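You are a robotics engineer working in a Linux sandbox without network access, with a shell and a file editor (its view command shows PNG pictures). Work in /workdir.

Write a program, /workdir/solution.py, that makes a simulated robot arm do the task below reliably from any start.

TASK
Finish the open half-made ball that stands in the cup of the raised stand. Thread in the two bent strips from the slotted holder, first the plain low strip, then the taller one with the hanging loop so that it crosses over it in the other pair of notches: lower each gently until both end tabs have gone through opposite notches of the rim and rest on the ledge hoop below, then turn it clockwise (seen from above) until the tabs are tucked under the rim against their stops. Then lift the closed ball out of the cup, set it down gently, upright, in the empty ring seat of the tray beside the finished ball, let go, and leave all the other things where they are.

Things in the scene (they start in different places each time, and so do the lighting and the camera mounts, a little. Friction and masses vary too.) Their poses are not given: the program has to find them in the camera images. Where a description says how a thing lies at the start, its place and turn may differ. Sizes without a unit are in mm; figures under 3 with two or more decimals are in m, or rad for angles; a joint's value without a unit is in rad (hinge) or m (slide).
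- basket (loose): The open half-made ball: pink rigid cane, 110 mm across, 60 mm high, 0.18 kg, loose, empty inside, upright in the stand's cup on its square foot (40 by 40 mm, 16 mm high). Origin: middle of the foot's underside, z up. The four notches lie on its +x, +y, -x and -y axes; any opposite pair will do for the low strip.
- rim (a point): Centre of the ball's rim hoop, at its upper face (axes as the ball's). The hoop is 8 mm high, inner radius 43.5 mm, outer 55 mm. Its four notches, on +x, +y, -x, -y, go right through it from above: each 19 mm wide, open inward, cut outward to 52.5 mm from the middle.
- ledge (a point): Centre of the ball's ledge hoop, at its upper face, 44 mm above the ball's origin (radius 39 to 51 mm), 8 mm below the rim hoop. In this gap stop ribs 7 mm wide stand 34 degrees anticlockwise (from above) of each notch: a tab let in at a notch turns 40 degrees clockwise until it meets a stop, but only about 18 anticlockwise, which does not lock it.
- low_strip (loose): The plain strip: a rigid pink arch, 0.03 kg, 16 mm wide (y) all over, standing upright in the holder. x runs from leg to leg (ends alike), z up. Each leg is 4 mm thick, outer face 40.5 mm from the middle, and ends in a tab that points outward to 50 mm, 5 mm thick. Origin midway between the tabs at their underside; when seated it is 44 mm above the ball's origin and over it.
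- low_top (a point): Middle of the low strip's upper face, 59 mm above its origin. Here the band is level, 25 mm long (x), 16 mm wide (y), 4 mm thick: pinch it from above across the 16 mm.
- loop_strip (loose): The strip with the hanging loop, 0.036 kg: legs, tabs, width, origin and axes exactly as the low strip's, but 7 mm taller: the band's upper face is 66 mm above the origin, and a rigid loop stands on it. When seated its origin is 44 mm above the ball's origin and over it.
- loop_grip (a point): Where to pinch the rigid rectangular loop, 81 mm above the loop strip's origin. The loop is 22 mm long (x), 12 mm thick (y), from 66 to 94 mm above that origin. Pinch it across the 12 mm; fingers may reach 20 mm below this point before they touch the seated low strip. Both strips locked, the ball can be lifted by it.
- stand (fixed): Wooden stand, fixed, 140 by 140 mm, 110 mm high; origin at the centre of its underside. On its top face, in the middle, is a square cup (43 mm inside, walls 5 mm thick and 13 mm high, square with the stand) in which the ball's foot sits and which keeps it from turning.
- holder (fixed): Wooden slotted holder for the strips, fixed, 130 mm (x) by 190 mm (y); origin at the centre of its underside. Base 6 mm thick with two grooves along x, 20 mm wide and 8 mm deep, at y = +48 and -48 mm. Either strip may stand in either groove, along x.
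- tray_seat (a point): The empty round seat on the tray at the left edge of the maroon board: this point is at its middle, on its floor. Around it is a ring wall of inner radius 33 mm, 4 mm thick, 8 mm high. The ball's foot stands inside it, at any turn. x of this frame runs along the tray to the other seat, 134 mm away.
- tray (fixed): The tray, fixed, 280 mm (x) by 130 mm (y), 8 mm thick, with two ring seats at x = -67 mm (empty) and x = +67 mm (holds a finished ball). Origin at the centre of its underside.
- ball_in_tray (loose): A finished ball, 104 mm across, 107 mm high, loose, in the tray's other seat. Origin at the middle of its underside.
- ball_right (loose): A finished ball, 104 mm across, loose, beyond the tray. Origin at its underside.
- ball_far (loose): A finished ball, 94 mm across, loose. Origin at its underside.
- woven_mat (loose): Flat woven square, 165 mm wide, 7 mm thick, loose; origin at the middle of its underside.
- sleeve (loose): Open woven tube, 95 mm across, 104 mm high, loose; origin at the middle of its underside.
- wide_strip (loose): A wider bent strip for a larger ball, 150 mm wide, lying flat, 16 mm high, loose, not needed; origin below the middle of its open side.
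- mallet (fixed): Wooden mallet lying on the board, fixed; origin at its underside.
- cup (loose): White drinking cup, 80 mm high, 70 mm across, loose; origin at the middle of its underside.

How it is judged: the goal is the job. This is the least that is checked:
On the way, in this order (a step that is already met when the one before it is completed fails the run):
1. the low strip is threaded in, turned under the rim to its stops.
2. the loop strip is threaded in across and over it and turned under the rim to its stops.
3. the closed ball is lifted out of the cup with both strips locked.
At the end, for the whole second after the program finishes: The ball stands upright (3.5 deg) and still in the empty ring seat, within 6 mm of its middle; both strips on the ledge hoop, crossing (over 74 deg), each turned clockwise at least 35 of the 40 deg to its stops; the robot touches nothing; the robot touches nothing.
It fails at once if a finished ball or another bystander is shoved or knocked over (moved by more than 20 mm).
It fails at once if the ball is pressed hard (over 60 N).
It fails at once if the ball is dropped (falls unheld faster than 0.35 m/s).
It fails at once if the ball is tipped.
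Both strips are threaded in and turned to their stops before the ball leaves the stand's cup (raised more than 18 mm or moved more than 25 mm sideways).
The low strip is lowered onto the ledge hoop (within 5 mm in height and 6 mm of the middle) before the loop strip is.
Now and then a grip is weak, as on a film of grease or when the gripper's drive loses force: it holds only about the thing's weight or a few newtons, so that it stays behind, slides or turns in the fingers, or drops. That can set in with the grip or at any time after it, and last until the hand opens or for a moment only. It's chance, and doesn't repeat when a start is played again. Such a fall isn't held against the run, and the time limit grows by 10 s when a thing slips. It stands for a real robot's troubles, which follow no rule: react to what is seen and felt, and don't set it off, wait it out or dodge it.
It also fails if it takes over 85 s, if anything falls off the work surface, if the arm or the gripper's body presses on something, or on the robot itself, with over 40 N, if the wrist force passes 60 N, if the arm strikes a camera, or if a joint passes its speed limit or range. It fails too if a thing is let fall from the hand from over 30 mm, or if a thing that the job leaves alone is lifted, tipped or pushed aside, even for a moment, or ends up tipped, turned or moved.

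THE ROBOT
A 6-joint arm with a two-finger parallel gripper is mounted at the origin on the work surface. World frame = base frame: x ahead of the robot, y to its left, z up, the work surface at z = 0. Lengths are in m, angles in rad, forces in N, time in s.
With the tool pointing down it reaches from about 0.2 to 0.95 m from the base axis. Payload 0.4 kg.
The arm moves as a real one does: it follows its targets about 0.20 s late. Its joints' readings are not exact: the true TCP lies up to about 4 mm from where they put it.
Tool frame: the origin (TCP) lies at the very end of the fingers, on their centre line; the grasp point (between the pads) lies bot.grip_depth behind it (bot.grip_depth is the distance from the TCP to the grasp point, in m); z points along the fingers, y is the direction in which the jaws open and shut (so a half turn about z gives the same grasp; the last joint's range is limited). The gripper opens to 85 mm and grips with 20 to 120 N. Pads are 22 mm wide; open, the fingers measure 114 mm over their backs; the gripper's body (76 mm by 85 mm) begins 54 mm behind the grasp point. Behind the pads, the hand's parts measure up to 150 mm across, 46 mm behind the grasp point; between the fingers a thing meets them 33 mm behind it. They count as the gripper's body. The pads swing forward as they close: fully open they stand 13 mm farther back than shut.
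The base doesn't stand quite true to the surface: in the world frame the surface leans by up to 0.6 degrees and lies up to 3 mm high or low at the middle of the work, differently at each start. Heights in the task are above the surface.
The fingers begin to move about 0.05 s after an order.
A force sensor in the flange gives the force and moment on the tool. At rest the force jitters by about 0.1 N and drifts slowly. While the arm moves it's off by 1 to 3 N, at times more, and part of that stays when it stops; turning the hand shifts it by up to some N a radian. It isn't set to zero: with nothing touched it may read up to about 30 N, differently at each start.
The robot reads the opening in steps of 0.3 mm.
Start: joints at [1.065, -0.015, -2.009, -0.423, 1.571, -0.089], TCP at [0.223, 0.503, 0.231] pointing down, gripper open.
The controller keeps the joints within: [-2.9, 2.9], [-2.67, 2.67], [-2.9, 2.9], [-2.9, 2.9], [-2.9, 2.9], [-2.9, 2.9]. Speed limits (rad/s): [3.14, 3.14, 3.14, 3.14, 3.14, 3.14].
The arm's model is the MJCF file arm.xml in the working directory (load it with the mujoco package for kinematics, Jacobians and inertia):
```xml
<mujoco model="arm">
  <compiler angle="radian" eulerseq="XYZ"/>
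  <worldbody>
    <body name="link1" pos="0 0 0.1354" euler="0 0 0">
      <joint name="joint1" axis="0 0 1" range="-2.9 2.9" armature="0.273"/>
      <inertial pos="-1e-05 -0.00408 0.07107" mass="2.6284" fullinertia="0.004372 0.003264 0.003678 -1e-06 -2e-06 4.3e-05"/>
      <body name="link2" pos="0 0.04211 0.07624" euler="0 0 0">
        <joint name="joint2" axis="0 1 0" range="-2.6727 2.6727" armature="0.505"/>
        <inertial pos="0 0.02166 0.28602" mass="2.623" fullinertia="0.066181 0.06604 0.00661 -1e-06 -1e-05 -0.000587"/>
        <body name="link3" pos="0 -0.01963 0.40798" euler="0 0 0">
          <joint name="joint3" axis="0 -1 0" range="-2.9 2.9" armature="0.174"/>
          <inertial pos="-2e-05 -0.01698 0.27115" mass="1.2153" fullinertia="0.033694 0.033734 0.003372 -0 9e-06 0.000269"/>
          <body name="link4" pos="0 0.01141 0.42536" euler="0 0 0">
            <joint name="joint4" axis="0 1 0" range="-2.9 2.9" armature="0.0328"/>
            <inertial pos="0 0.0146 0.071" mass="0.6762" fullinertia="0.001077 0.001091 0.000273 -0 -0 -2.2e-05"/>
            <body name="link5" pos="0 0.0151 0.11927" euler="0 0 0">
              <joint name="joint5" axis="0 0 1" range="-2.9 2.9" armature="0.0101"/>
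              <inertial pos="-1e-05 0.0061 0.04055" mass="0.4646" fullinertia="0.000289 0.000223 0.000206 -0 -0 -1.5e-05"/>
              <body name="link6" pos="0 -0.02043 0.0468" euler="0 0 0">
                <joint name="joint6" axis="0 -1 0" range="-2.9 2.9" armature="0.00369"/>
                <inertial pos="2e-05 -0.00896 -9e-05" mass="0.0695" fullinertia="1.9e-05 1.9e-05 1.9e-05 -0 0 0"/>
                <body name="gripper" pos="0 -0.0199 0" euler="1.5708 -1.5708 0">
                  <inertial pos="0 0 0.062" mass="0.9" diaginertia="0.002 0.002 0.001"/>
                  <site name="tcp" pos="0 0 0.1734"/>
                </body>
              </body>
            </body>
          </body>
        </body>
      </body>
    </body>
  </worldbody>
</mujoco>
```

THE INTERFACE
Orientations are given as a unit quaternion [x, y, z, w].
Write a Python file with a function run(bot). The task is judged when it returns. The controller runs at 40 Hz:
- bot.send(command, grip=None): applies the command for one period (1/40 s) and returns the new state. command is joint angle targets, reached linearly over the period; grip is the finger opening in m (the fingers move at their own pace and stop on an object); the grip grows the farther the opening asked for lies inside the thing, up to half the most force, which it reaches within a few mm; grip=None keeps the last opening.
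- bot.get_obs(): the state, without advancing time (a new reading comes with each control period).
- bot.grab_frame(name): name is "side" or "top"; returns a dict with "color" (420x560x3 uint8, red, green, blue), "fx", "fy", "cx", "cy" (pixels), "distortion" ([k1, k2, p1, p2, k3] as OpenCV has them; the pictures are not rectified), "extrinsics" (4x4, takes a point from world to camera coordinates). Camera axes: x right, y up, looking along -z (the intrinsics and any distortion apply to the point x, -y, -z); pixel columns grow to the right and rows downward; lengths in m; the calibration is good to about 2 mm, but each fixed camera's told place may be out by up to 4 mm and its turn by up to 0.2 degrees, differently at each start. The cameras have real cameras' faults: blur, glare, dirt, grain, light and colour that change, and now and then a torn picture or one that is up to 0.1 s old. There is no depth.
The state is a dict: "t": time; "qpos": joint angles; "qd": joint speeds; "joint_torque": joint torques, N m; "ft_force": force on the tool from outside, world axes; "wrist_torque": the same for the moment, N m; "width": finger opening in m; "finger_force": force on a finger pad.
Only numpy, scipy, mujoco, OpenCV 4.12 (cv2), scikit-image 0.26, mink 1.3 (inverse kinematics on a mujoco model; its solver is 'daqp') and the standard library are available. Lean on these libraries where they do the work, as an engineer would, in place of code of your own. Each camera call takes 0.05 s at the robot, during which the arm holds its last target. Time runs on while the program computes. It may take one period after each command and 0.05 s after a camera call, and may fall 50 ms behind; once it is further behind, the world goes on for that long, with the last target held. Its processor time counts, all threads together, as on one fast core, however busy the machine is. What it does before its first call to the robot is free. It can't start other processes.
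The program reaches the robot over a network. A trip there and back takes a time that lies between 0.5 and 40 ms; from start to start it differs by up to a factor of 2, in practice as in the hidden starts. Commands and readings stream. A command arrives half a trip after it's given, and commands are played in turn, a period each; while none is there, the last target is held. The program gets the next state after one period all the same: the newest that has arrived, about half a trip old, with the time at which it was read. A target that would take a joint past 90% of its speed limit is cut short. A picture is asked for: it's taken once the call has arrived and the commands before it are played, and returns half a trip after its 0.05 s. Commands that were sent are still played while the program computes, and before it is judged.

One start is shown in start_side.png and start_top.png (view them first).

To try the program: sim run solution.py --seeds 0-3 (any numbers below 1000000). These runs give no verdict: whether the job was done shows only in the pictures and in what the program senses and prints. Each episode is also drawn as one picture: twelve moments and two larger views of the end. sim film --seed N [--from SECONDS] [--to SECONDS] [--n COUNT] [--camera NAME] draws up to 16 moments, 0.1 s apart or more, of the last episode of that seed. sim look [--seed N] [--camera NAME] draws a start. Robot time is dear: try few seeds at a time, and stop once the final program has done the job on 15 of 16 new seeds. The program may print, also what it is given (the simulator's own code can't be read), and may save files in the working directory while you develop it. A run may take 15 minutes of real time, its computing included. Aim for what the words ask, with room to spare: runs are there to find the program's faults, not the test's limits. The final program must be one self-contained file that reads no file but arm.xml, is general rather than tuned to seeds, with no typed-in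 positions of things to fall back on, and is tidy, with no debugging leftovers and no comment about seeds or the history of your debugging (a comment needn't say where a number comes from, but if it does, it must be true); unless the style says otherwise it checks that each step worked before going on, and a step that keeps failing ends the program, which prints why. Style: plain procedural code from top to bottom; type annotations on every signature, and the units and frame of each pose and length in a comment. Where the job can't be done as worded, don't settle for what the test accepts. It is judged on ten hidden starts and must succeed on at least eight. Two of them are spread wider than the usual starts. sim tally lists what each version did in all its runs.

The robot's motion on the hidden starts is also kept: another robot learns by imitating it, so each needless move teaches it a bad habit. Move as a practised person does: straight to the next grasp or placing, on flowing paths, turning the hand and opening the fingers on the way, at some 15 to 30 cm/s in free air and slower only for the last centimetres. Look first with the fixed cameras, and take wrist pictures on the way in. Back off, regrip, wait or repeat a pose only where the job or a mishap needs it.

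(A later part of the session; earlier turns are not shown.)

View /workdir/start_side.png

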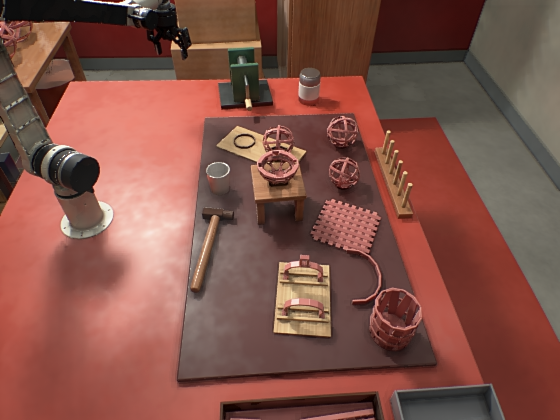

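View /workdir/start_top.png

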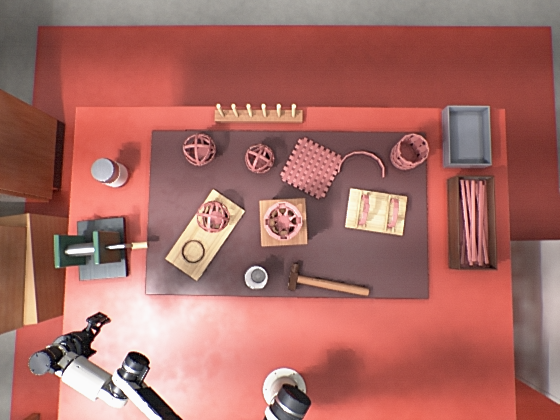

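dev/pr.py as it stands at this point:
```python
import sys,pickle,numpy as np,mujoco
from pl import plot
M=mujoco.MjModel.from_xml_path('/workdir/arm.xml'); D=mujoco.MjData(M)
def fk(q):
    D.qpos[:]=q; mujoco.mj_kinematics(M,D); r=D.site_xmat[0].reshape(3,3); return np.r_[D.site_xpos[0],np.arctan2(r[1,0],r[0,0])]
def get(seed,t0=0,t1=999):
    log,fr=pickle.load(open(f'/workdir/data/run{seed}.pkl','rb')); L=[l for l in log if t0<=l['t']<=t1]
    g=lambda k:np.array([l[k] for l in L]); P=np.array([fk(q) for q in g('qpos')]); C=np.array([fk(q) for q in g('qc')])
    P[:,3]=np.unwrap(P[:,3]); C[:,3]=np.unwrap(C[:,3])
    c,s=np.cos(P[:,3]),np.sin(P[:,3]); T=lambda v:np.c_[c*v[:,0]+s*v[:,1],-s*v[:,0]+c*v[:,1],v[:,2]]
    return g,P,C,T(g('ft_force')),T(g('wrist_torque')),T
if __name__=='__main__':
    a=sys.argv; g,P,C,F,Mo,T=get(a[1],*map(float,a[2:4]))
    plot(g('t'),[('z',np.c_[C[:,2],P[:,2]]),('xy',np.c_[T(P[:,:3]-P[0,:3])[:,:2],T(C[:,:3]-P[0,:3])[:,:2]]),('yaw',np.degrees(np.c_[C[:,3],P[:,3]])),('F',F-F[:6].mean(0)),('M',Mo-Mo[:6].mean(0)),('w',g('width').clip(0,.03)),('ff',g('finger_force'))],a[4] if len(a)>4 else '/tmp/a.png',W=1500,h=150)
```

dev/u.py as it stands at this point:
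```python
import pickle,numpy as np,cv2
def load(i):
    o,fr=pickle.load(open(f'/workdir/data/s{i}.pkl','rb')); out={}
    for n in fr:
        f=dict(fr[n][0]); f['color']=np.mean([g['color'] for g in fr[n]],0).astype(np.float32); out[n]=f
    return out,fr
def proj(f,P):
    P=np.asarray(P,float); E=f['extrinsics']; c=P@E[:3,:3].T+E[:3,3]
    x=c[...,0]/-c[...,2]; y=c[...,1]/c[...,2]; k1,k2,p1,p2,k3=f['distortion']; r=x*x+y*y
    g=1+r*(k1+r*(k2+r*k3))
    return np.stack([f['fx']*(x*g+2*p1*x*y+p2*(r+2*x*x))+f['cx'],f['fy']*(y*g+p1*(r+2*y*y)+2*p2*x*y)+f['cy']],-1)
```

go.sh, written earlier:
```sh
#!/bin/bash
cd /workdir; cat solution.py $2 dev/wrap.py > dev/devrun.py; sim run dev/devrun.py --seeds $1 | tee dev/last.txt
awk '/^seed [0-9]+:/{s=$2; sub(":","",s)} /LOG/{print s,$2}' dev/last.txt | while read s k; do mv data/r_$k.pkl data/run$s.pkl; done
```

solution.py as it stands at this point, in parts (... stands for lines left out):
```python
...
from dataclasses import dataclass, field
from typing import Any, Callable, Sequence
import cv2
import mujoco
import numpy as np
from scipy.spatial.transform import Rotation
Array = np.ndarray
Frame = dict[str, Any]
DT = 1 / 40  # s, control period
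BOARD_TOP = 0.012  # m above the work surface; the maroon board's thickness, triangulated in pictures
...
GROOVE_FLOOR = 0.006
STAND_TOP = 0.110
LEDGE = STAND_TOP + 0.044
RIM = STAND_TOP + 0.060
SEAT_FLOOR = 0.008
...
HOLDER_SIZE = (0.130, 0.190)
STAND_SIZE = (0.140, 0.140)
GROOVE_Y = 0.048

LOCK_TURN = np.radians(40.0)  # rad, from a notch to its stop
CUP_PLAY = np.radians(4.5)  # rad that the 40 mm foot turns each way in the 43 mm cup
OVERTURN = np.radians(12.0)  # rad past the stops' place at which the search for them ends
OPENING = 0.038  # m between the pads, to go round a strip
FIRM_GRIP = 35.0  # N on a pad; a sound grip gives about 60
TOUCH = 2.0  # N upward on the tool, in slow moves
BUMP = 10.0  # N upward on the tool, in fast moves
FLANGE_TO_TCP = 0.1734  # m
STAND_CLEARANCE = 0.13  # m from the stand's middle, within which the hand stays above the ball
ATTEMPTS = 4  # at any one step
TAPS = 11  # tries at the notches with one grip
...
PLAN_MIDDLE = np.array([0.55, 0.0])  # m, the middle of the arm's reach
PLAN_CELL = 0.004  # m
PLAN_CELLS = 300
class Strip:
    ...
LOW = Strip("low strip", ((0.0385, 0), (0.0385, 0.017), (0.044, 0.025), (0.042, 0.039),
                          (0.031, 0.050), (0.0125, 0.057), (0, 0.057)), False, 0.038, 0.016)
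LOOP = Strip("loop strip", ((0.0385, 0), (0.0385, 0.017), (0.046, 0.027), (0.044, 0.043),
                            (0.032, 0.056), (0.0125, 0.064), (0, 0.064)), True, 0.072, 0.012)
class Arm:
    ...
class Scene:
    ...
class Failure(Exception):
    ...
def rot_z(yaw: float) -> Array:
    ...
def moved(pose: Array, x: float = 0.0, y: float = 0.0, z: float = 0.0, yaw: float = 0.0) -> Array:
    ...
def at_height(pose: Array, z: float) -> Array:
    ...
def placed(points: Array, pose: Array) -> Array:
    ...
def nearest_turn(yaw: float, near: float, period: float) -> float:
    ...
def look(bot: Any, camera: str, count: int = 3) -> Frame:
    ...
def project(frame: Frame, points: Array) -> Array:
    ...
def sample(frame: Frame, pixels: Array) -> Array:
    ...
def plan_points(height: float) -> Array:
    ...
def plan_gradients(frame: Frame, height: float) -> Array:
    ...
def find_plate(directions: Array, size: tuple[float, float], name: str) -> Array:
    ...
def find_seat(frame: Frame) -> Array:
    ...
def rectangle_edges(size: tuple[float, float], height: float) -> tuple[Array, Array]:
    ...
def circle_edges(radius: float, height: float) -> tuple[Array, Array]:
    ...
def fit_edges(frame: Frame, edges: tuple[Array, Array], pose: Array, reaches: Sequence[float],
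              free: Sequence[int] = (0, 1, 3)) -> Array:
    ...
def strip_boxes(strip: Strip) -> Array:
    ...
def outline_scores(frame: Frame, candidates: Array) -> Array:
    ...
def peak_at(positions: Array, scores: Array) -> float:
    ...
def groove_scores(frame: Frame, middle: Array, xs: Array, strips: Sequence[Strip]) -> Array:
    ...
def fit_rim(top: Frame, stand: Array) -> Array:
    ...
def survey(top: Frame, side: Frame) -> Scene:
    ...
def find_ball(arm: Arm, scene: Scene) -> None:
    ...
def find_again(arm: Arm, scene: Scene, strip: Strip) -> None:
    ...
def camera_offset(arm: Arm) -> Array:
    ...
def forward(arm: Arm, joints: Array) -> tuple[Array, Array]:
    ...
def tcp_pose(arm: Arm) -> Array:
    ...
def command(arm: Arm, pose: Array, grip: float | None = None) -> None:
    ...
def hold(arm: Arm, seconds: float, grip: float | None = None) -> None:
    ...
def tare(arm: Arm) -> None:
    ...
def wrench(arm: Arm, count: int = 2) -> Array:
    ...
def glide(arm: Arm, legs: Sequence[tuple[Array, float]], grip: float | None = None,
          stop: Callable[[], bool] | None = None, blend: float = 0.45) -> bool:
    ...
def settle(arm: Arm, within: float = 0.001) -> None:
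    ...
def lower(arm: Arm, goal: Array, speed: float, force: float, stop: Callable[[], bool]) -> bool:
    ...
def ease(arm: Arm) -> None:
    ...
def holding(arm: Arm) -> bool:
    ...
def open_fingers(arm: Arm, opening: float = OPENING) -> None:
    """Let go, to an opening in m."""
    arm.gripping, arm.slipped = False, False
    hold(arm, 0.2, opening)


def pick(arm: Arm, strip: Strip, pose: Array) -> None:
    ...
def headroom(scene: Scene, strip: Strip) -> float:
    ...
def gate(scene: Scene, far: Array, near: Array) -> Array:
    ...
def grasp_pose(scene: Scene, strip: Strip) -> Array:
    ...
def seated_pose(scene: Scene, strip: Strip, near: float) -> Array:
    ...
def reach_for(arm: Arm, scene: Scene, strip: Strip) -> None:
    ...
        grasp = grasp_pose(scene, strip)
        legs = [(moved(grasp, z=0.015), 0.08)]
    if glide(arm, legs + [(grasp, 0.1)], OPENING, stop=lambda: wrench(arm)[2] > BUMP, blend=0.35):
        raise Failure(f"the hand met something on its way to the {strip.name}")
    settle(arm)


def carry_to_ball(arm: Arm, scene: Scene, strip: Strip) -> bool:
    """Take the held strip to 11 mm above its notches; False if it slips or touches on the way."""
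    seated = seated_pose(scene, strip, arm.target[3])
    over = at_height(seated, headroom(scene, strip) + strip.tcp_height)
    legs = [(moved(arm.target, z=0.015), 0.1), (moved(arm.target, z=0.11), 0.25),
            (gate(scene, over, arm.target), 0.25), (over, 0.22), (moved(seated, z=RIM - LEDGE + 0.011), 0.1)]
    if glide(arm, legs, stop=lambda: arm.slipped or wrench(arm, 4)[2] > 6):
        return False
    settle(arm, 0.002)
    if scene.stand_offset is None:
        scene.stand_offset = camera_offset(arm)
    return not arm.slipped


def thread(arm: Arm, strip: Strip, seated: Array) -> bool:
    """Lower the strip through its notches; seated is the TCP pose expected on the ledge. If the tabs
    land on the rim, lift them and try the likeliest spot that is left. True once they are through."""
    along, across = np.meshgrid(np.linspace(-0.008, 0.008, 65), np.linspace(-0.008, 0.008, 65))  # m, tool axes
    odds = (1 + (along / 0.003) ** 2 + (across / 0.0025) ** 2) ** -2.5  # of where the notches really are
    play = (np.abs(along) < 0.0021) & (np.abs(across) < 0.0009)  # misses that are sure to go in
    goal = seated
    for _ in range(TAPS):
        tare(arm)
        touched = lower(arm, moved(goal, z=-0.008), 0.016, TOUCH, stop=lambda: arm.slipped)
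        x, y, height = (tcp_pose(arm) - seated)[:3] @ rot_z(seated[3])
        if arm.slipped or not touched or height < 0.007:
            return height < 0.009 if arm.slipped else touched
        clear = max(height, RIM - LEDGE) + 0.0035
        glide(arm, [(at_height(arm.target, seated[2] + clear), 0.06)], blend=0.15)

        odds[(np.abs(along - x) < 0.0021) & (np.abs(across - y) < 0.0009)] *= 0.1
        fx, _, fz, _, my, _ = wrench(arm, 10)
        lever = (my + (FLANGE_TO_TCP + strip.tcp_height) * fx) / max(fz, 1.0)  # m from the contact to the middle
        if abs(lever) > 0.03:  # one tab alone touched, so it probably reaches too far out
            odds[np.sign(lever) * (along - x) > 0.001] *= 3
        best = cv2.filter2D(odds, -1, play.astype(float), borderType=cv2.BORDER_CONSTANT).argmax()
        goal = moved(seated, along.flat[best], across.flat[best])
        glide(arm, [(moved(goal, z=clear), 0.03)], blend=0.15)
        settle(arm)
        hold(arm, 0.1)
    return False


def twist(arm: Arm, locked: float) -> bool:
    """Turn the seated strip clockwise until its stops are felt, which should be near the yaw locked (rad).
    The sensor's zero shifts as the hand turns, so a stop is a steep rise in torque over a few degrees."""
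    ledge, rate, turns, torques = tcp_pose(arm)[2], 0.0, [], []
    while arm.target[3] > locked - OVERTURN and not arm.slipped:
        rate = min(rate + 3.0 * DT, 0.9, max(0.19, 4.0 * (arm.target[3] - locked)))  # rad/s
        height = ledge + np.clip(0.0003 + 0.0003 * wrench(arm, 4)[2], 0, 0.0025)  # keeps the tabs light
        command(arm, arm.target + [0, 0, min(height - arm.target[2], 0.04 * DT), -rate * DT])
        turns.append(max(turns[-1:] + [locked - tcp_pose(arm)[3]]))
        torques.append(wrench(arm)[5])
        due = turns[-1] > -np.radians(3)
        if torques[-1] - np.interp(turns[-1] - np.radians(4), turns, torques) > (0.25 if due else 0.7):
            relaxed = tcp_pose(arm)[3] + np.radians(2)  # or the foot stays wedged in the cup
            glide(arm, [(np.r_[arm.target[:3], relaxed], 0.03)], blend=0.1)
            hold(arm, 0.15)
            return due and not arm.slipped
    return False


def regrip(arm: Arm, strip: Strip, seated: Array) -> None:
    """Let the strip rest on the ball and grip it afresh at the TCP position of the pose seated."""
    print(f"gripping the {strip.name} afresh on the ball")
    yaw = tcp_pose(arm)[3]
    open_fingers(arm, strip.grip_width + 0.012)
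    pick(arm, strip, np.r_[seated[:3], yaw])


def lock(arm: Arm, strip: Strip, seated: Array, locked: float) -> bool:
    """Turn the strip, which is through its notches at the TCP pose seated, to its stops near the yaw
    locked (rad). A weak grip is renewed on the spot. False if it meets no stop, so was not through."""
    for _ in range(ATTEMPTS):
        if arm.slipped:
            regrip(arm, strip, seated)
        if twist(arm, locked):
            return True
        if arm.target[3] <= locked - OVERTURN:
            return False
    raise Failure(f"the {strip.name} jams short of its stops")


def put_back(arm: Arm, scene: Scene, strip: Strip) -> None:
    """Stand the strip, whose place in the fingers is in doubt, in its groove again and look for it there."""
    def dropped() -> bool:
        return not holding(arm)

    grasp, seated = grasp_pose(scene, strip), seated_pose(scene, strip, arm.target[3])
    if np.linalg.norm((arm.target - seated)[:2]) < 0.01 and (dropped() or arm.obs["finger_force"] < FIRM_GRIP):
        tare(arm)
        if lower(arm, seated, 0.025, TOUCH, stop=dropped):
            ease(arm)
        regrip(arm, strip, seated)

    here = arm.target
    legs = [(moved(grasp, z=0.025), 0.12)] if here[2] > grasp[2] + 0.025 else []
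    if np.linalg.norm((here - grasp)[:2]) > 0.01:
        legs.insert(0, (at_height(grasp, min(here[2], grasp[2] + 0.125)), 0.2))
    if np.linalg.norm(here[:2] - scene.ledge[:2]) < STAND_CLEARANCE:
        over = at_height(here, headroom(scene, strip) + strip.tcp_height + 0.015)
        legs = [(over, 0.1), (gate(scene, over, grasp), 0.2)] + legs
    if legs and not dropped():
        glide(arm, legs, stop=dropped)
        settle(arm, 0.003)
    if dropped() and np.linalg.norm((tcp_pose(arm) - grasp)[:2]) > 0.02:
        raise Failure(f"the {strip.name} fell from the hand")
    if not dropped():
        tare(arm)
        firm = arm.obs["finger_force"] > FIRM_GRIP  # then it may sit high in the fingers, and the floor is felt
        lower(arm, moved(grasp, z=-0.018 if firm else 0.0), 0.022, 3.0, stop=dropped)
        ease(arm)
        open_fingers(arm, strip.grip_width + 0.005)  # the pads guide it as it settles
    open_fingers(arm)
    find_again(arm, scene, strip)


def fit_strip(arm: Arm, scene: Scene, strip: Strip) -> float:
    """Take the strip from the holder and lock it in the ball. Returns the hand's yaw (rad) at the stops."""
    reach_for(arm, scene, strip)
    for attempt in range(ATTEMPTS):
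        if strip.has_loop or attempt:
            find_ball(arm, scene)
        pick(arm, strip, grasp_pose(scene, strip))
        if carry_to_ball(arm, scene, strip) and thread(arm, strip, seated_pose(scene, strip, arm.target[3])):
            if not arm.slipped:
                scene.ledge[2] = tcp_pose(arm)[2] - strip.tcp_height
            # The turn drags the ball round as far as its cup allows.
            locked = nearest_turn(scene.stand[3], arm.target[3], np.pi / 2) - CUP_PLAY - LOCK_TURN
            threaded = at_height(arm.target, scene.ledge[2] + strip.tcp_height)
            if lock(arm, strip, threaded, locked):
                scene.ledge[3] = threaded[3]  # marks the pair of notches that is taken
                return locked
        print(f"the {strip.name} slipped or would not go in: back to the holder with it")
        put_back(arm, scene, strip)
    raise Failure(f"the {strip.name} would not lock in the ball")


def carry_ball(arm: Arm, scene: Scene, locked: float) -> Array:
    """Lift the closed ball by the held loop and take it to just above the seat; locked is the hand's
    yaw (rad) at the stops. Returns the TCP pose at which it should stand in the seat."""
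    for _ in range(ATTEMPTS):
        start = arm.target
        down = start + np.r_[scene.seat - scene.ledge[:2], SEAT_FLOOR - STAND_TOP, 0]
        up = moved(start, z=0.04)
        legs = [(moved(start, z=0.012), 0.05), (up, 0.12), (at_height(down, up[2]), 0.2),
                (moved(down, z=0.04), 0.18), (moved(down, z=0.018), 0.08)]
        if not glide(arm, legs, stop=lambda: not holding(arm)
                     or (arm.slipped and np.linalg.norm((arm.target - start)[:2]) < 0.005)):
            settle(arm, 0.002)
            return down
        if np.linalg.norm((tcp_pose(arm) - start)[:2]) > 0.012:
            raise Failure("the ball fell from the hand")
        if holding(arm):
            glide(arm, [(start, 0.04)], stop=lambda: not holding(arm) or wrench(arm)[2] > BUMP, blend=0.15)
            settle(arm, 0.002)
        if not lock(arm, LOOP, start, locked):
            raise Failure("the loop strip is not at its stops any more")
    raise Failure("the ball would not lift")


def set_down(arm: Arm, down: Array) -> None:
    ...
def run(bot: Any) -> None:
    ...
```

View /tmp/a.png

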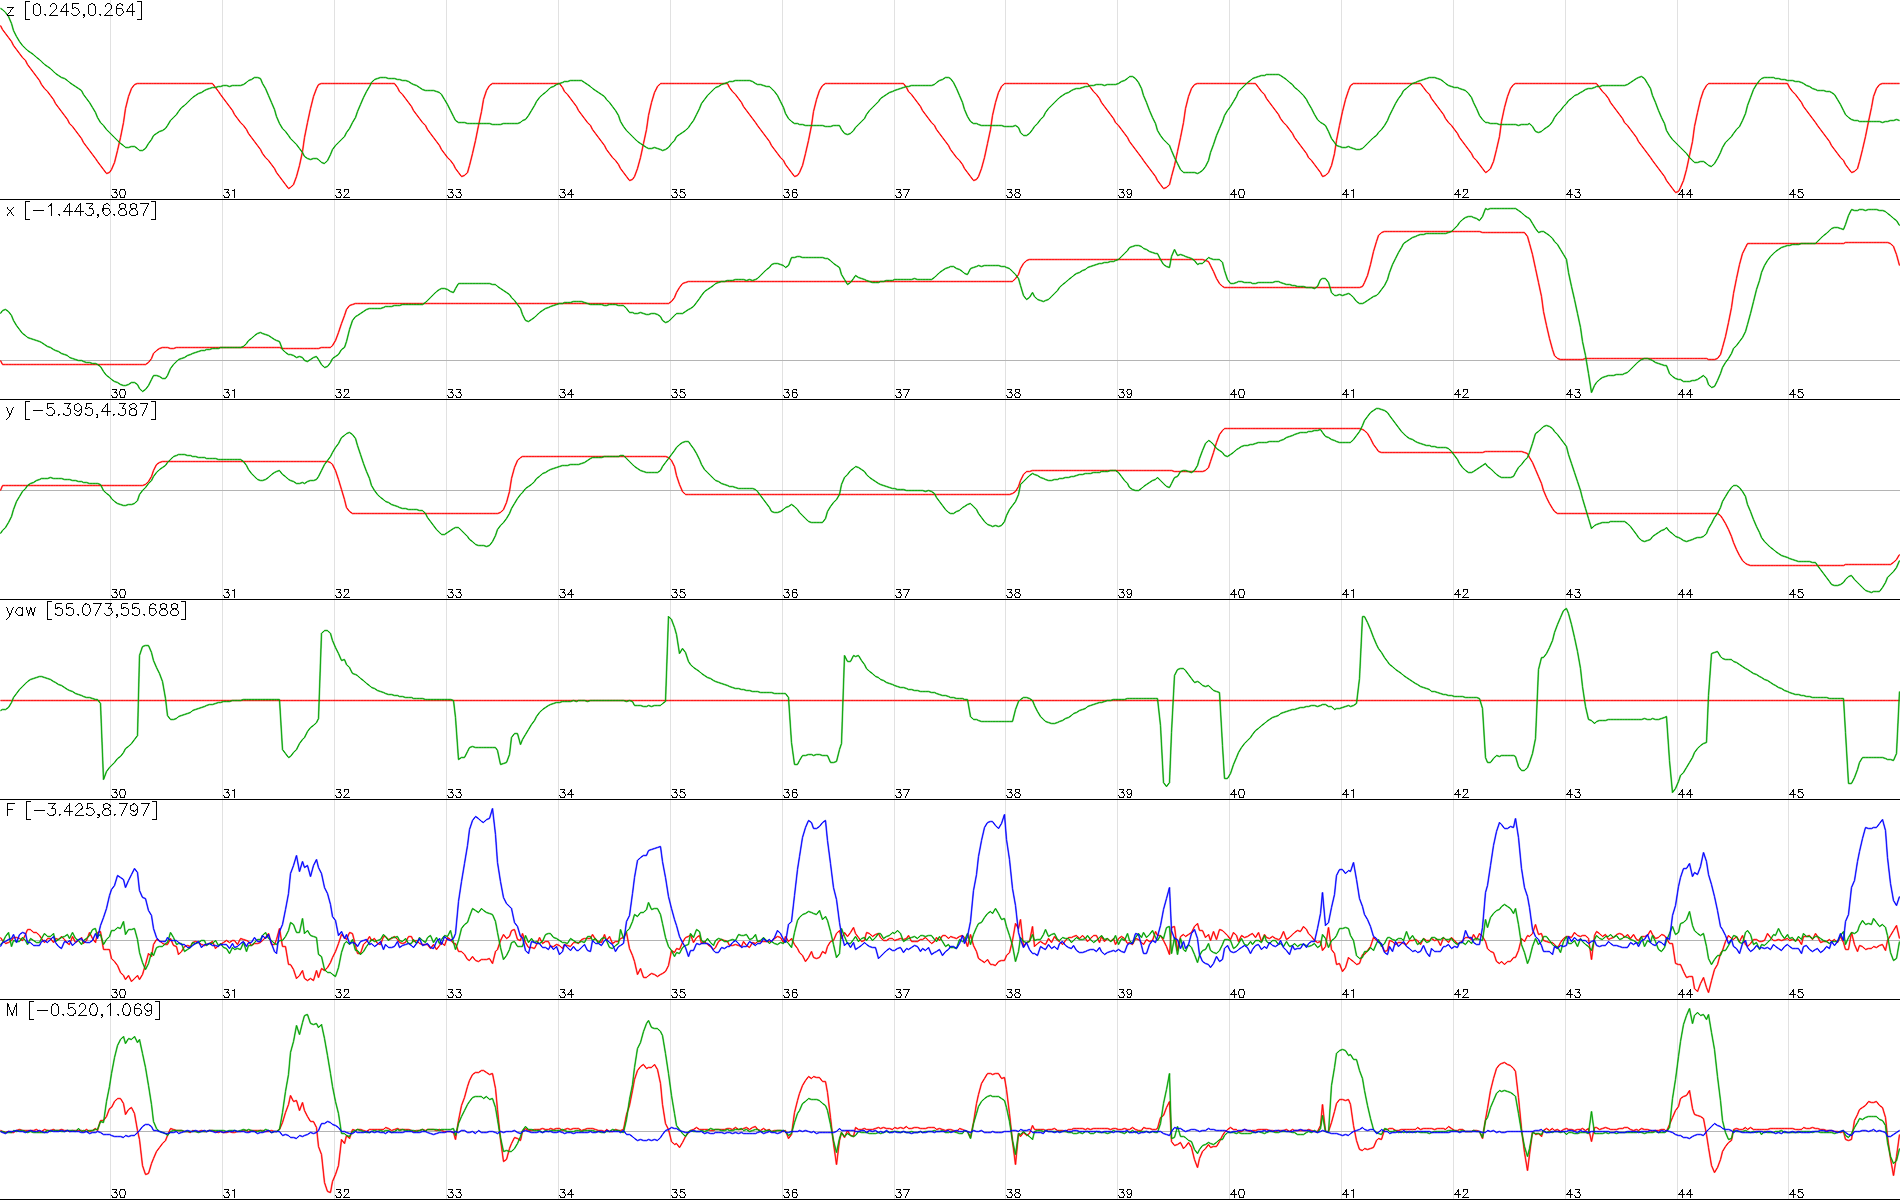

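```bash
cd /workdir; python - <<'E'
s=open('solution.py').read()
def sub(a,b):
    global s
    assert s.count(a)==1,(s.count(a),a); s=s.replace(a,b)
sub("FIRM_GRIP = 35.0","FIRM_GRIP = 50.0"); sub("TAPS = 11","TAPS = 10")
sub('''    arm.gripping, arm.slipped = False, False
    hold(arm, 0.2, opening)
''','''    if arm.gripping and not holding(arm):  # the shut fingers must not rest on what they lost
        glide(arm, [(at_height(arm.target, tcp_pose(arm)[2] + 0.006), 0.15)], blend=0.1)
    arm.gripping, arm.slipped = False, False
    hold(arm, 0.2, opening)
''')
a=s.index('def carry_to_ball'); b=s.index('def twist(')
s=s[:a]+'''def carry_to_ball(arm: Arm, scene: Scene, strip: Strip) -> bool:
    """Take the held strip to 11 mm above its notches; False if it slips before it is over them."""
    seated = seated_pose(scene, strip, arm.target[3])
    over = at_height(seated, headroom(scene, strip) + strip.tcp_height)
    legs = [(moved(arm.target, z=0.015), 0.1), (moved(arm.target, z=0.11), 0.25),
            (gate(scene, over, arm.target), 0.25), (over, 0.22), (moved(seated, z=RIM - LEDGE + 0.011), 0.1)]
    if glide(arm, legs, stop=lambda: arm.slipped or wrench(arm, 4)[2] > 6):
        if np.linalg.norm((tcp_pose(arm) - seated)[:2]) > 0.005:
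            return False
        if not arm.slipped:  # it touched early, so it hangs low in the fingers
            arm.slipped = True
            ease(arm)
    settle(arm, 0.002)
    if scene.stand_offset is None:
        scene.stand_offset = camera_offset(arm)
    return True


def thread(arm: Arm, strip: Strip, seated: Array) -> bool:
    """Lower the strip through its notches; seated is the TCP pose expected on the ledge. If the tabs
    land on the rim, lift them and try the likeliest spot that is left; False if none will do.
    A strip that slips is let down on the ball all the same: drawn back, its tabs could hook the rim."""
    along, across = np.meshgrid(np.linspace(-0.008, 0.008, 65), np.linspace(-0.008, 0.008, 65))  # m, tool axes
    odds = (1 + (along / 0.003) ** 2 + (across / 0.0025) ** 2) ** -2.5  # of where the notches really are
    play = (np.abs(along) < 0.0021) & (np.abs(across) < 0.0009)  # misses that are sure to go in
    goal = seated
    tare(arm)
    for _ in range(TAPS):
        touched = lower(arm, moved(goal, z=-0.008), 0.016, TOUCH, stop=lambda: arm.slipped)
        if arm.slipped or not touched:
            arm.slipped = True
            if lower(arm, goal, 0.022, TOUCH, stop=lambda: not holding(arm)):
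                ease(arm)
            return True
        x, y, height = (tcp_pose(arm) - seated)[:3] @ rot_z(seated[3])
        if height < 0.007:
            return True
        ease(arm)
        hold(arm, 0.05)
        fx, _, fz, _, my, _ = wrench(arm, 6)
        if fz < 1.2:  # it only grazed an edge
            continue

        odds[(np.abs(along - x) < 0.0021) & (np.abs(across - y) < 0.0009)] *= 0.1
        lever = (my + (FLANGE_TO_TCP + strip.tcp_height) * fx) / fz  # m from the contact to the strip's middle
        if abs(lever) > 0.03:  # one tab alone touched, so it probably reaches too far out
            odds[np.sign(lever) * (along - x) > 0.001] *= 3
        best = cv2.filter2D(odds, -1, play.astype(float), borderType=cv2.BORDER_CONSTANT).argmax()
        goal = moved(seated, along.flat[best], across.flat[best])
        clear = max(height, RIM - LEDGE) + 0.008  # the joints need this run-up to come down true
        glide(arm, [(at_height(arm.target, seated[2] + clear), 0.06), (moved(goal, z=clear), 0.03)], blend=0.15)
        settle(arm, 0.002)
    return False


'''+s[b:]
a=s.index('def regrip('); b=s.index('def lock(')
s=s[:a]+s[b:]
sub('''            regrip(arm, strip, seated)
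        if twist''','''            print(f"the {strip.name} slipped on the ball: gripping it afresh")
            open_fingers(arm)
            pick(arm, strip, np.r_[seated[:3], tcp_pose(arm)[3]])
        if twist''')
a=s.index("    grasp, seated = grasp_pose(scene, strip), seated_pose"); b=s.index("    legs = [(moved(grasp, z=0.025)")
s=s[:a]+"    grasp, here = grasp_pose(scene, strip), arm.target\n"+s[b:]
sub('''        glide(arm, legs, stop=dropped)
        settle(arm, 0.003)
''','''        if glide(arm, legs, stop=lambda: dropped() or wrench(arm)[2] > BUMP):
            ease(arm)
        settle(arm, 0.003)
''')
sub('''        if carry_to_ball(arm, scene, strip) and thread(arm, strip, seated_pose(scene, strip, arm.target[3])):
            if not arm.slipped:
                scene.ledge[2] = tcp_pose(arm)[2] - strip.tcp_height
            # The turn drags the ball round as far as its cup allows.
            locked = nearest_turn(scene.stand[3], arm.target[3], np.pi / 2) - CUP_PLAY - LOCK_TURN
            threaded = at_height(arm.target, scene.ledge[2] + strip.tcp_height)
''','''        yaw = seated_pose(scene, strip, arm.target[3])[3]
        if carry_to_ball(arm, scene, strip) and thread(arm, strip, seated_pose(scene, strip, yaw)):
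            if not arm.slipped:
                scene.ledge[2] = tcp_pose(arm)[2] - strip.tcp_height
            # The turn drags the ball round as far as its cup allows.
            locked = nearest_turn(scene.stand[3], yaw, np.pi / 2) - CUP_PLAY - LOCK_TURN
            threaded = at_height(arm.target, scene.ledge[2] + strip.tcp_height)
''')
sub("scene.ledge[3] = threaded[3]  #","scene.ledge[3] = yaw  #")
sub('''        if holding(arm):
            glide(arm, [(start, 0.04)], stop=lambda: not holding(arm) or wrench(arm)[2] > BUMP, blend=0.15)
            settle(arm, 0.002)
''','''        if lower(arm, start, 0.022, TOUCH, stop=lambda: not holding(arm)):
            ease(arm)
        if holding(arm):
            settle(arm, 0.002)
''')
open('solution.py','w').write(s)
E
mk(){ echo "PLAN=$2" | cat - dev/inj.py > dev/inj_$1.py; }
mk A "dict(low_drop=1,ball_drop=1)"; mk B "dict(loop_drop=1,seat=(.007,0))"; mk C "dict(loop_miss=(-.003,.002))"; mk D "dict(low_drop=1,low_miss=(0,.003),loop_drop=1,loop_miss=(.004,-.001))"
for p in A:20 B:21 C:16 D:22; do echo "=== $p"; dev/go.sh ${p#*:} dev/inj_${p%:*}.py | grep -v -e drawn -e printed -e LOG -e '1 run'; done
```

```text
=== A:20
seed 20: ran (36.58 s, 0.19 s of it while the program computed)
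  peaks (forces smoothed over 0.04 s; joint_speed as a share of its limit): {'wrist_N': 8.23, 'joint_speed': 0.77}
      INJECT at 8.775
     lower[thread] False above goal 32.6 xy [556.  111.9] t 8.9
     lower[thread] True above goal 19.2 xy [556.  111.9] t 9.2
    the low strip slipped on the ball: gripping it afresh
     twist True 4.4 Fz 1.2 t 13.0
     ball [-0.3 -0.3] -4.5
     lower[thread] True above goal 21.5 xy [ 154.8 -545.3] t 20.9
     lower[thread] True above goal 6.5 xy [ 155.8 -544.3] t 23.7
     twist True 3.2 Fz 0.6 t 25.8
      INJECT at 26.3
     lower[carry_ball] False above goal 26.4 xy [ 475.7 -306.9] t 26.8
    the loop strip slipped on the ball: gripping it afresh
     twist True 3.1 Fz 4.0 t 29.2
     lower[set_down] True above goal 10.0 xy [637.6 -65.7] t 33.9
    the grip on the ball was weak: its foot is taken to be in the ring, unchecked
    done: the closed ball is set down in the seat
    GRIP@5.85 open@8.82 GRIP@9.25 open@9.45 GRIP@10.62 open@13.03 GRIP@16.60 open@26.35 GRIP@28.45 WEAK@30.73 GRIP@30.75 open@34.10
=== B:21
seed 21: ran (36.79 s, 0.2 s of it while the program computed)
  peaks (forces smoothed over 0.04 s; joint_speed as a share of its limit): {'wrist_N': 19.38, 'joint_speed': 1.05}
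     lower[thread] True above goal 5.6 xy [ 593.7 -197.9] t 12.3
     twist True 3.9 Fz 1.4 t 14.5
     ball [-0.3 -0.2] -4.5
      INJECT at 22.0917
     lower[thread] False above goal 33.1 xy [150.8 607.1] t 22.2
     lower[thread] True above goal 19.4 xy [150.8 607.1] t 22.5
    the loop strip slipped on the ball: gripping it afresh
     twist True 6.4 Fz 1.9 t 26.5
     lower[set_down] True above goal 16.9 xy [-451.3  335.2] t 30.5
     lower[set_down] True above goal 17.6 xy [-447.8  335.2] t 32.0
     lower[set_down] True above goal 10.1 xy [-454.8  335.2] t 34.1
    done: the closed ball is set down in the seat
    GRIP@6.41 open@14.57 GRIP@18.39 open@22.14 GRIP@22.54 open@22.77 GRIP@24.04 open@34.32
=== C:16
seed 16: ran (61.54 s, 0.29 s of it while the program computed)
  peaks (forces smoothed over 0.04 s; joint_speed as a share of its limit): {'wrist_N': 20.72, 'joint_speed': 0.46}
     lower[thread] True above goal 7.1 xy [495.3 307.4] t 11.1
     twist True 3.9 Fz 0.6 t 13.4
     ball [-0.4  0.4] -4.1
     lower[thread] True above goal 22.9 xy [ 338.8 -469.8] t 21.7
     lower[thread] True above goal 22.4 xy [ 339.6 -468.3] t 23.4
     lower[thread] True above goal 23.2 xy [ 341.8 -470.5] t 25.1
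     lower[thread] True above goal 21.7 xy [ 342.8 -469. ] t 26.8
     lower[thread] True above goal 21.5 xy [ 342.8 -467.5] t 28.6
     lower[thread] True above goal 23.7 xy [ 342.8 -472.8] t 30.2
     lower[thread] True above goal 23.7 xy [ 344.8 -471.3] t 32.0
     lower[thread] True above goal 23.7 xy [ 344.8 -469.5] t 33.7
     lower[thread] True above goal 21.5 xy [ 339.8 -471.8] t 35.5
     lower[thread] True above goal 23.8 xy [ 344.8 -466. ] t 37.3
    the loop strip slipped or would not go in: back to the holder with it
     lower[put_back] True above goal 19.9 xy [ 482.  -384.4] t 43.6
     ball [ 0.8 -0.3] 0.3
     lower[thread] True above goal 22.3 xy [ 305.  -497.8] t 50.3
     lower[thread] True above goal 7.5 xy [ 305.  -497.8] t 51.7
     twist True 4.0 Fz 0.5 t 54.0
     lower[set_down] True above goal 8.3 xy [526.4 183.1] t 58.8
    done: the closed ball is set down in the seat
    GRIP@6.18 open@13.44 GRIP@17.25 open@43.88 GRIP@45.59 open@58.99
=== D:22
seed 22: ran (40.32 s, 0.22 s of it while the program computed)
  peaks (forces smoothed over 0.04 s; joint_speed as a share of its limit): {'wrist_N': 8.62, 'joint_speed': 0.54}
      INJECT at 8.6583
     lower[thread] False above goal 32.5 xy [ 492.  -185.9] t 8.8
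     lower[thread] True above goal 21.8 xy [ 492.  -185.9] t 9.0
    the low strip slipped on the ball: gripping it afresh
     twist True 3.9 Fz 0.1 t 12.8
     ball [ 0.2 -0. ] -4.4
      INJECT at 20.0333
     lower[thread] False above goal 33.1 xy [155.1 504.1] t 20.1
     lower[thread] True above goal 19.0 xy [155.1 504.1] t 20.5
    the loop strip slipped on the ball: gripping it afresh
     twist False 14.1 Fz 6.3 t 24.4
    the loop strip slipped or would not go in: back to the holder with it
     lower[put_back] True above goal 21.4 xy [ 519.2 -180.7] t 30.0
     ball [2. 2.] 4.5
     lower[thread] False above goal 3.0 xy [226.5 478.5] t 37.5
     lower[thread] False above goal -5.0 xy [226.5 478.5] t 37.5
    the loop strip slipped on the ball: gripping it afresh
    gave up: the loop strip is not between the fingers
    GRIP@5.63 open@8.71 GRIP@9.11 open@9.23 GRIP@10.48 open@12.83 GRIP@16.51 open@20.08 GRIP@20.48 open@20.73 GRIP@21.96 open@30.18 GRIP@31.95 open@37.48
```

```bash
cd /workdir/dev; python -c "
from pr import *
np.set_printoptions(precision=2,suppress=True,linewidth=200)
for s in (21,20,0,2,5,6,10,19):
    g,P,C,F,Mo,T=get(s); qd=g('qd'); qc=np.diff(g('qc'),axis=0)*40; t=g('t')
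    k,j=np.unravel_index(np.abs(qd).argmax(),qd.shape); print(s,'peak',qd[k,j].round(2),'joint',j+1,'t',t[k].round(2),'z',P[k,2].round(3),'w',g('width')[k].round(3),'cmd max',np.abs(qc).max(0))
g,P,C,F,Mo,T=get(21,21.5,36)
plot(g('t'),[('z',np.c_[C[:,2],P[:,2]]),('yaw',np.degrees(np.c_[C[:,3],P[:,3]])),('qd',g('qd')),('qe',g('qpos')-g('qc')),('F',F-F[:6].mean(0)),('M',Mo-Mo[:6].mean(0)),('w',g('width'))],'/tmp/a.png',W=1900,h=170)"
```

View /tmp/a.png

```text
21 peak 1.03 joint 6 t 25.17 z 0.238 w 0.011 cmd max [0.71 0.52 0.44 0.55 0.   1.09]
20 peak -2.17 joint 6 t 34.0 z 0.136 w 0.011 cmd max [0.68 0.55 0.39 0.65 0.   1.15]
0 peak -1.51 joint 6 t 15.88 z 0.252 w 0.038 cmd max [0.76 0.57 0.44 0.69 0.   1.53]
2 peak -1.6 joint 6 t 13.48 z 0.25 w 0.038 cmd max [0.65 0.51 0.38 0.61 0.   1.66]
5 peak -1.96 joint 6 t 14.84 z 0.253 w 0.038 cmd max [0.79 0.57 0.46 0.71 0.   2.01]
6 peak -1.9 joint 6 t 13.78 z 0.249 w 0.038 cmd max [0.72 0.58 0.42 0.67 0.   1.96]
10 peak -1.88 joint 6 t 14.15 z 0.25 w 0.038 cmd max [0.74 0.55 0.43 0.63 0.   1.92]
19 peak 1.59 joint 6 t 18.21 z 0.32 w 0.011 cmd max [0.73 0.55 0.43 0.64 0.   1.63]
```

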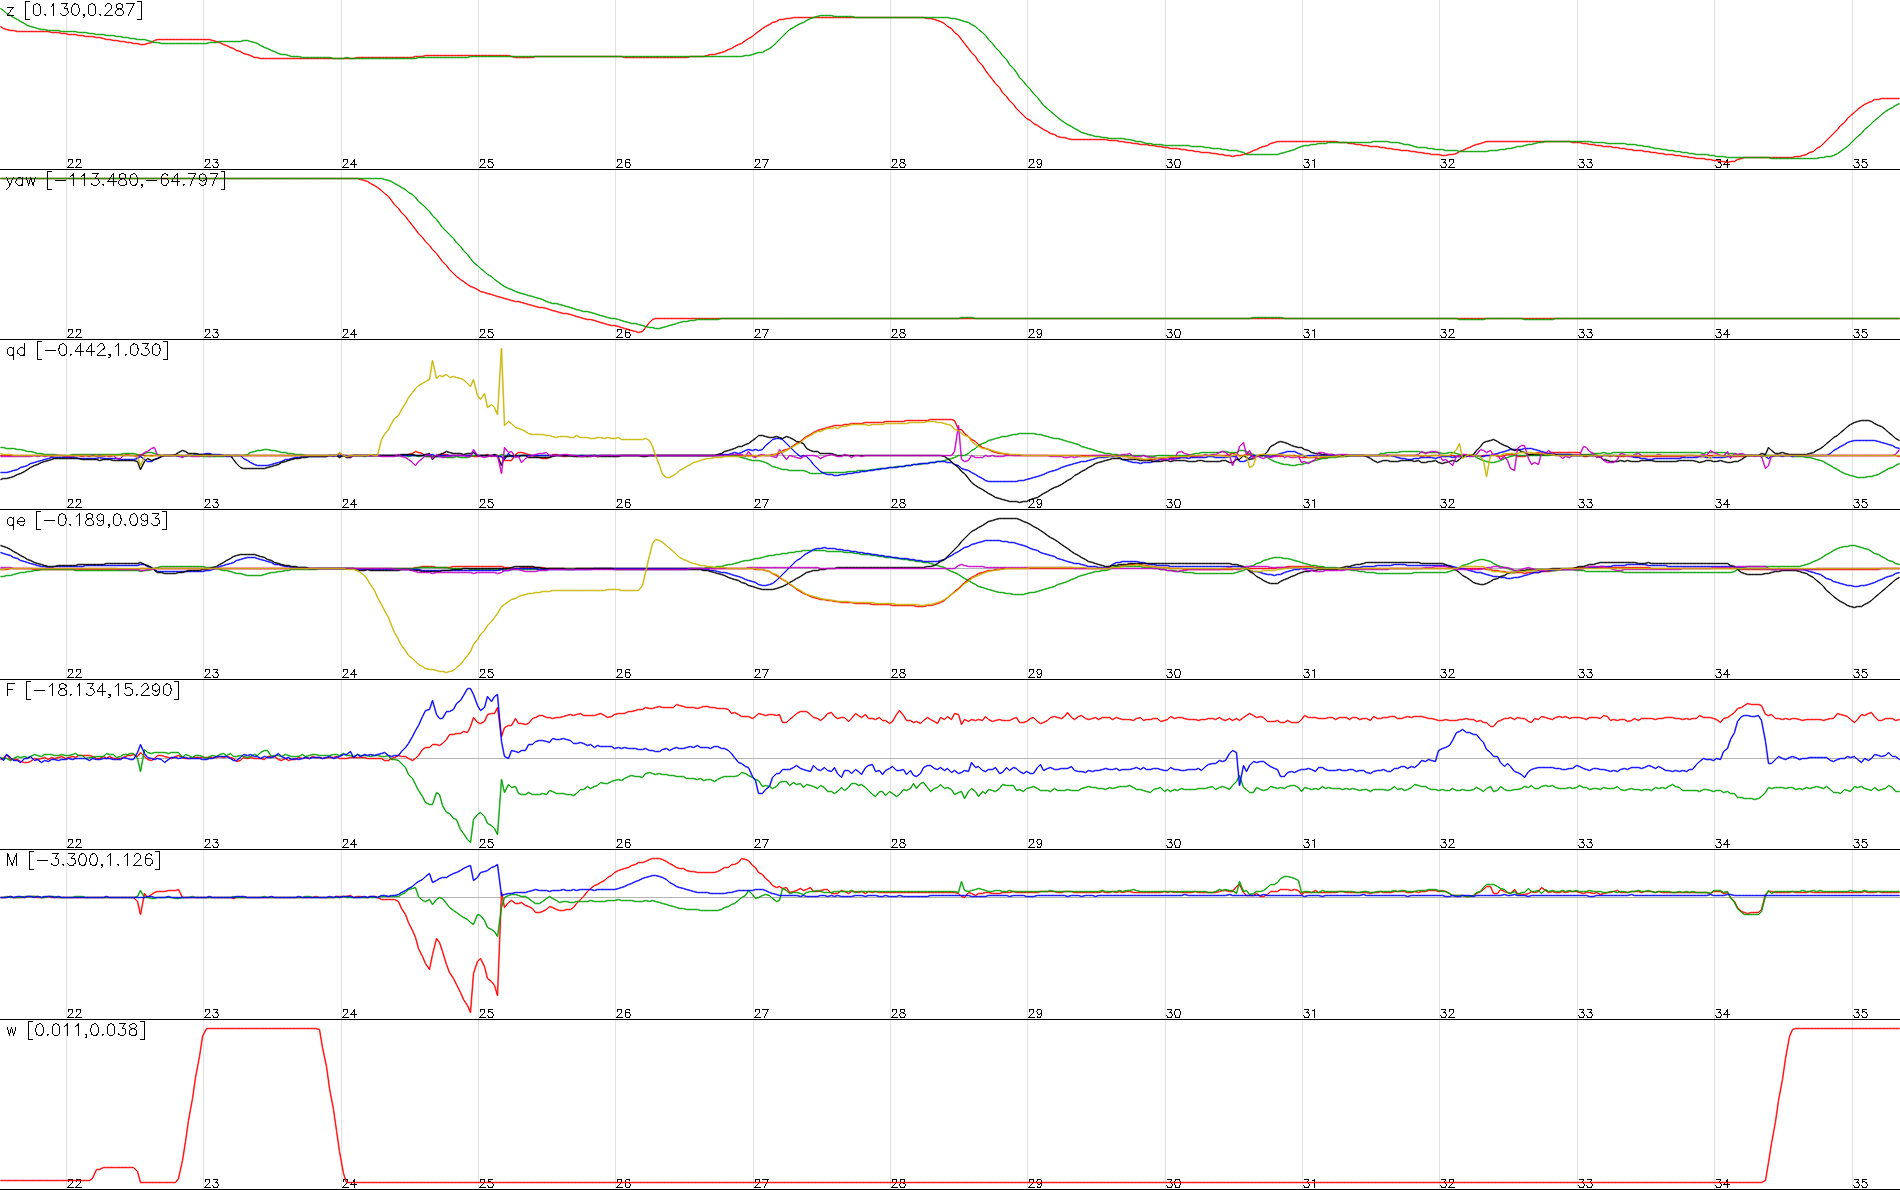

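```bash
cd /workdir/dev; python -c "
from pr import *
import cv2
from u import proj
np.set_printoptions(precision=2,suppress=True,linewidth=200)
g,P,C,F,Mo,T=get(20,33.6,34.25)
print(np.c_[g('t'),P[:,2]*1e3,C[:,2]*1e3,g('qd')[:,3:],F-F[0],Mo-Mo[0],g('width')*1e3,g('finger_force')])
ims=[]
for s in (21,20,16,19):
    log,fr=pickle.load(open(f'../data/run{s}.pkl','rb')); p=fk(log[-1]['qpos'])[:3]; p[2]=.08; r=[]
    for n,o,f in fr[-2:]:
        u=proj(f,p).astype(int); r.append(cv2.resize(f['color'][u[1]-28:u[1]+28,u[0]-28:u[0]+28,::-1],None,fx=8,fy=8,interpolation=cv2.INTER_CUBIC))
    ims.append(np.vstack(r))
cv2.imwrite('/tmp/a.png',np.hstack(ims))"
```

View /tmp/a.png

```text
[[ 33.6  140.23 136.43  -0.04   0.     0.14   0.     0.     0.     0.     0.     0.    10.64  60.76]
 [ 33.62 139.78 135.98  -0.04   0.01   0.07  -0.31   0.58   0.26  -0.    -0.    -0.01  10.64  60.76]
 [ 33.65 139.35 135.53  -0.05  -0.01   0.01  -0.76   0.57   1.68   0.01   0.05  -0.01  10.64  60.86]
 [ 33.67 139.15 135.08  -0.05   0.     0.    -0.85   0.2    2.36   0.01   0.06   0.    10.64  60.86]
 [ 33.7  139.02 134.63  -0.05   0.    -0.    -0.76   0.18   2.68   0.03   0.05  -0.01  10.64  60.86]
 [ 33.73 138.81 134.18  -0.05   0.     0.    -0.72  -0.17   2.87   0.02   0.05  -0.01  10.64  60.87]
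 [ 33.75 138.53 133.73  -0.05  -0.    -0.    -0.34  -0.21   3.09   0.    -0.    -0.    10.64  60.88]
 [ 33.77 138.23 133.28  -0.04   0.    -0.    -0.44  -0.07   3.18  -0.    -0.01  -0.02  10.64  60.88]
 [ 33.8  137.86 132.83  -0.04  -0.01  -0.    -0.5   -0.35   3.56  -0.    -0.     0.    10.64  60.88]
 [ 33.83 137.4  132.38  -0.04  -0.    -0.    -0.29   0.03   3.75   0.02  -0.    -0.01  10.64  60.88]
 [ 33.85 136.89 131.93  -0.04  -0.    -0.    -0.14  -0.18   3.36   0.01  -0.    -0.    10.64  60.88]
 [ 33.88 136.4  131.48  -0.06   0.01  -0.    -0.93   0.11   4.86  -0.    -0.02  -0.01  10.64  61.17]
 [ 33.9  136.32 131.68  -0.05  -0.01  -0.01  -1.75   0.07   6.43   0.05   0.23  -0.02  10.64  61.48]
 [ 33.92 136.3  132.43  -0.04   0.    -0.01  -3.1    0.59   8.83   0.09   0.6   -0.02  10.64  61.8 ]
 [ 33.95 136.3  133.73  -0.04  -0.     0.15  -3.79   0.33  10.33   0.12   0.86  -0.01  10.64  62.06]
 [ 33.98 136.23 135.08  -0.09   0.05  -0.52  -0.8    0.26   6.74  -0.01  -0.12  -0.03  10.64  61.62]
 [ 34.   136.18 135.98  -0.05   0.04  -2.17   1.02  -0.41   5.44  -0.02  -0.2   -0.01  10.64  62.71]
 [ 34.02 135.71 136.34   0.     0.04  -0.7    0.26   0.22   5.61   0.01  -0.02  -0.01  10.64  60.62]
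 [ 34.05 135.18 136.4   -0.    -0.14  -1.39   0.01   0.26   5.1   -0.     0.    -0.01  10.64  61.37]
 [ 34.08 134.87 136.4    0.02  -0.03  -0.99  -0.2   -0.18   4.1    0.01   0.    -0.01  10.64  62.67]
 [ 34.1  134.73 136.4   -0.02  -0.04  -1.66  -0.3   -0.59   4.5   -0.23  -0.11  -0.01  10.64  65.53]
 [ 34.12 134.57 136.4    0.04   0.11  -1.67   0.86   0.67   2.89  -0.01  -0.08  -0.06  10.64  62.82]
 [ 34.15 134.21 136.4    0.05  -0.02  -1.66  -0.01   1.09   3.33  -0.01  -0.04  -0.01  10.64  62.77]
 [ 34.17 134.03 136.4    0.04  -0.03   0.    -0.48   0.52   2.8    0.02   0.01  -0.01  13.15   0.  ]
 [ 34.2  133.89 136.4    0.03  -0.    -0.     0.23   0.21   3.3    0.01  -0.01  -0.    16.59   0.  ]
 [ 34.23 133.76 136.4    0.03  -0.01   0.    -0.21   0.19   3.14   0.02   0.01  -0.01  20.35   0.  ]
 [ 34.25 133.66 136.4    0.02  -0.03   0.    -0.22   0.38   3.01   0.    -0.01  -0.01  24.1    0.  ]]
```

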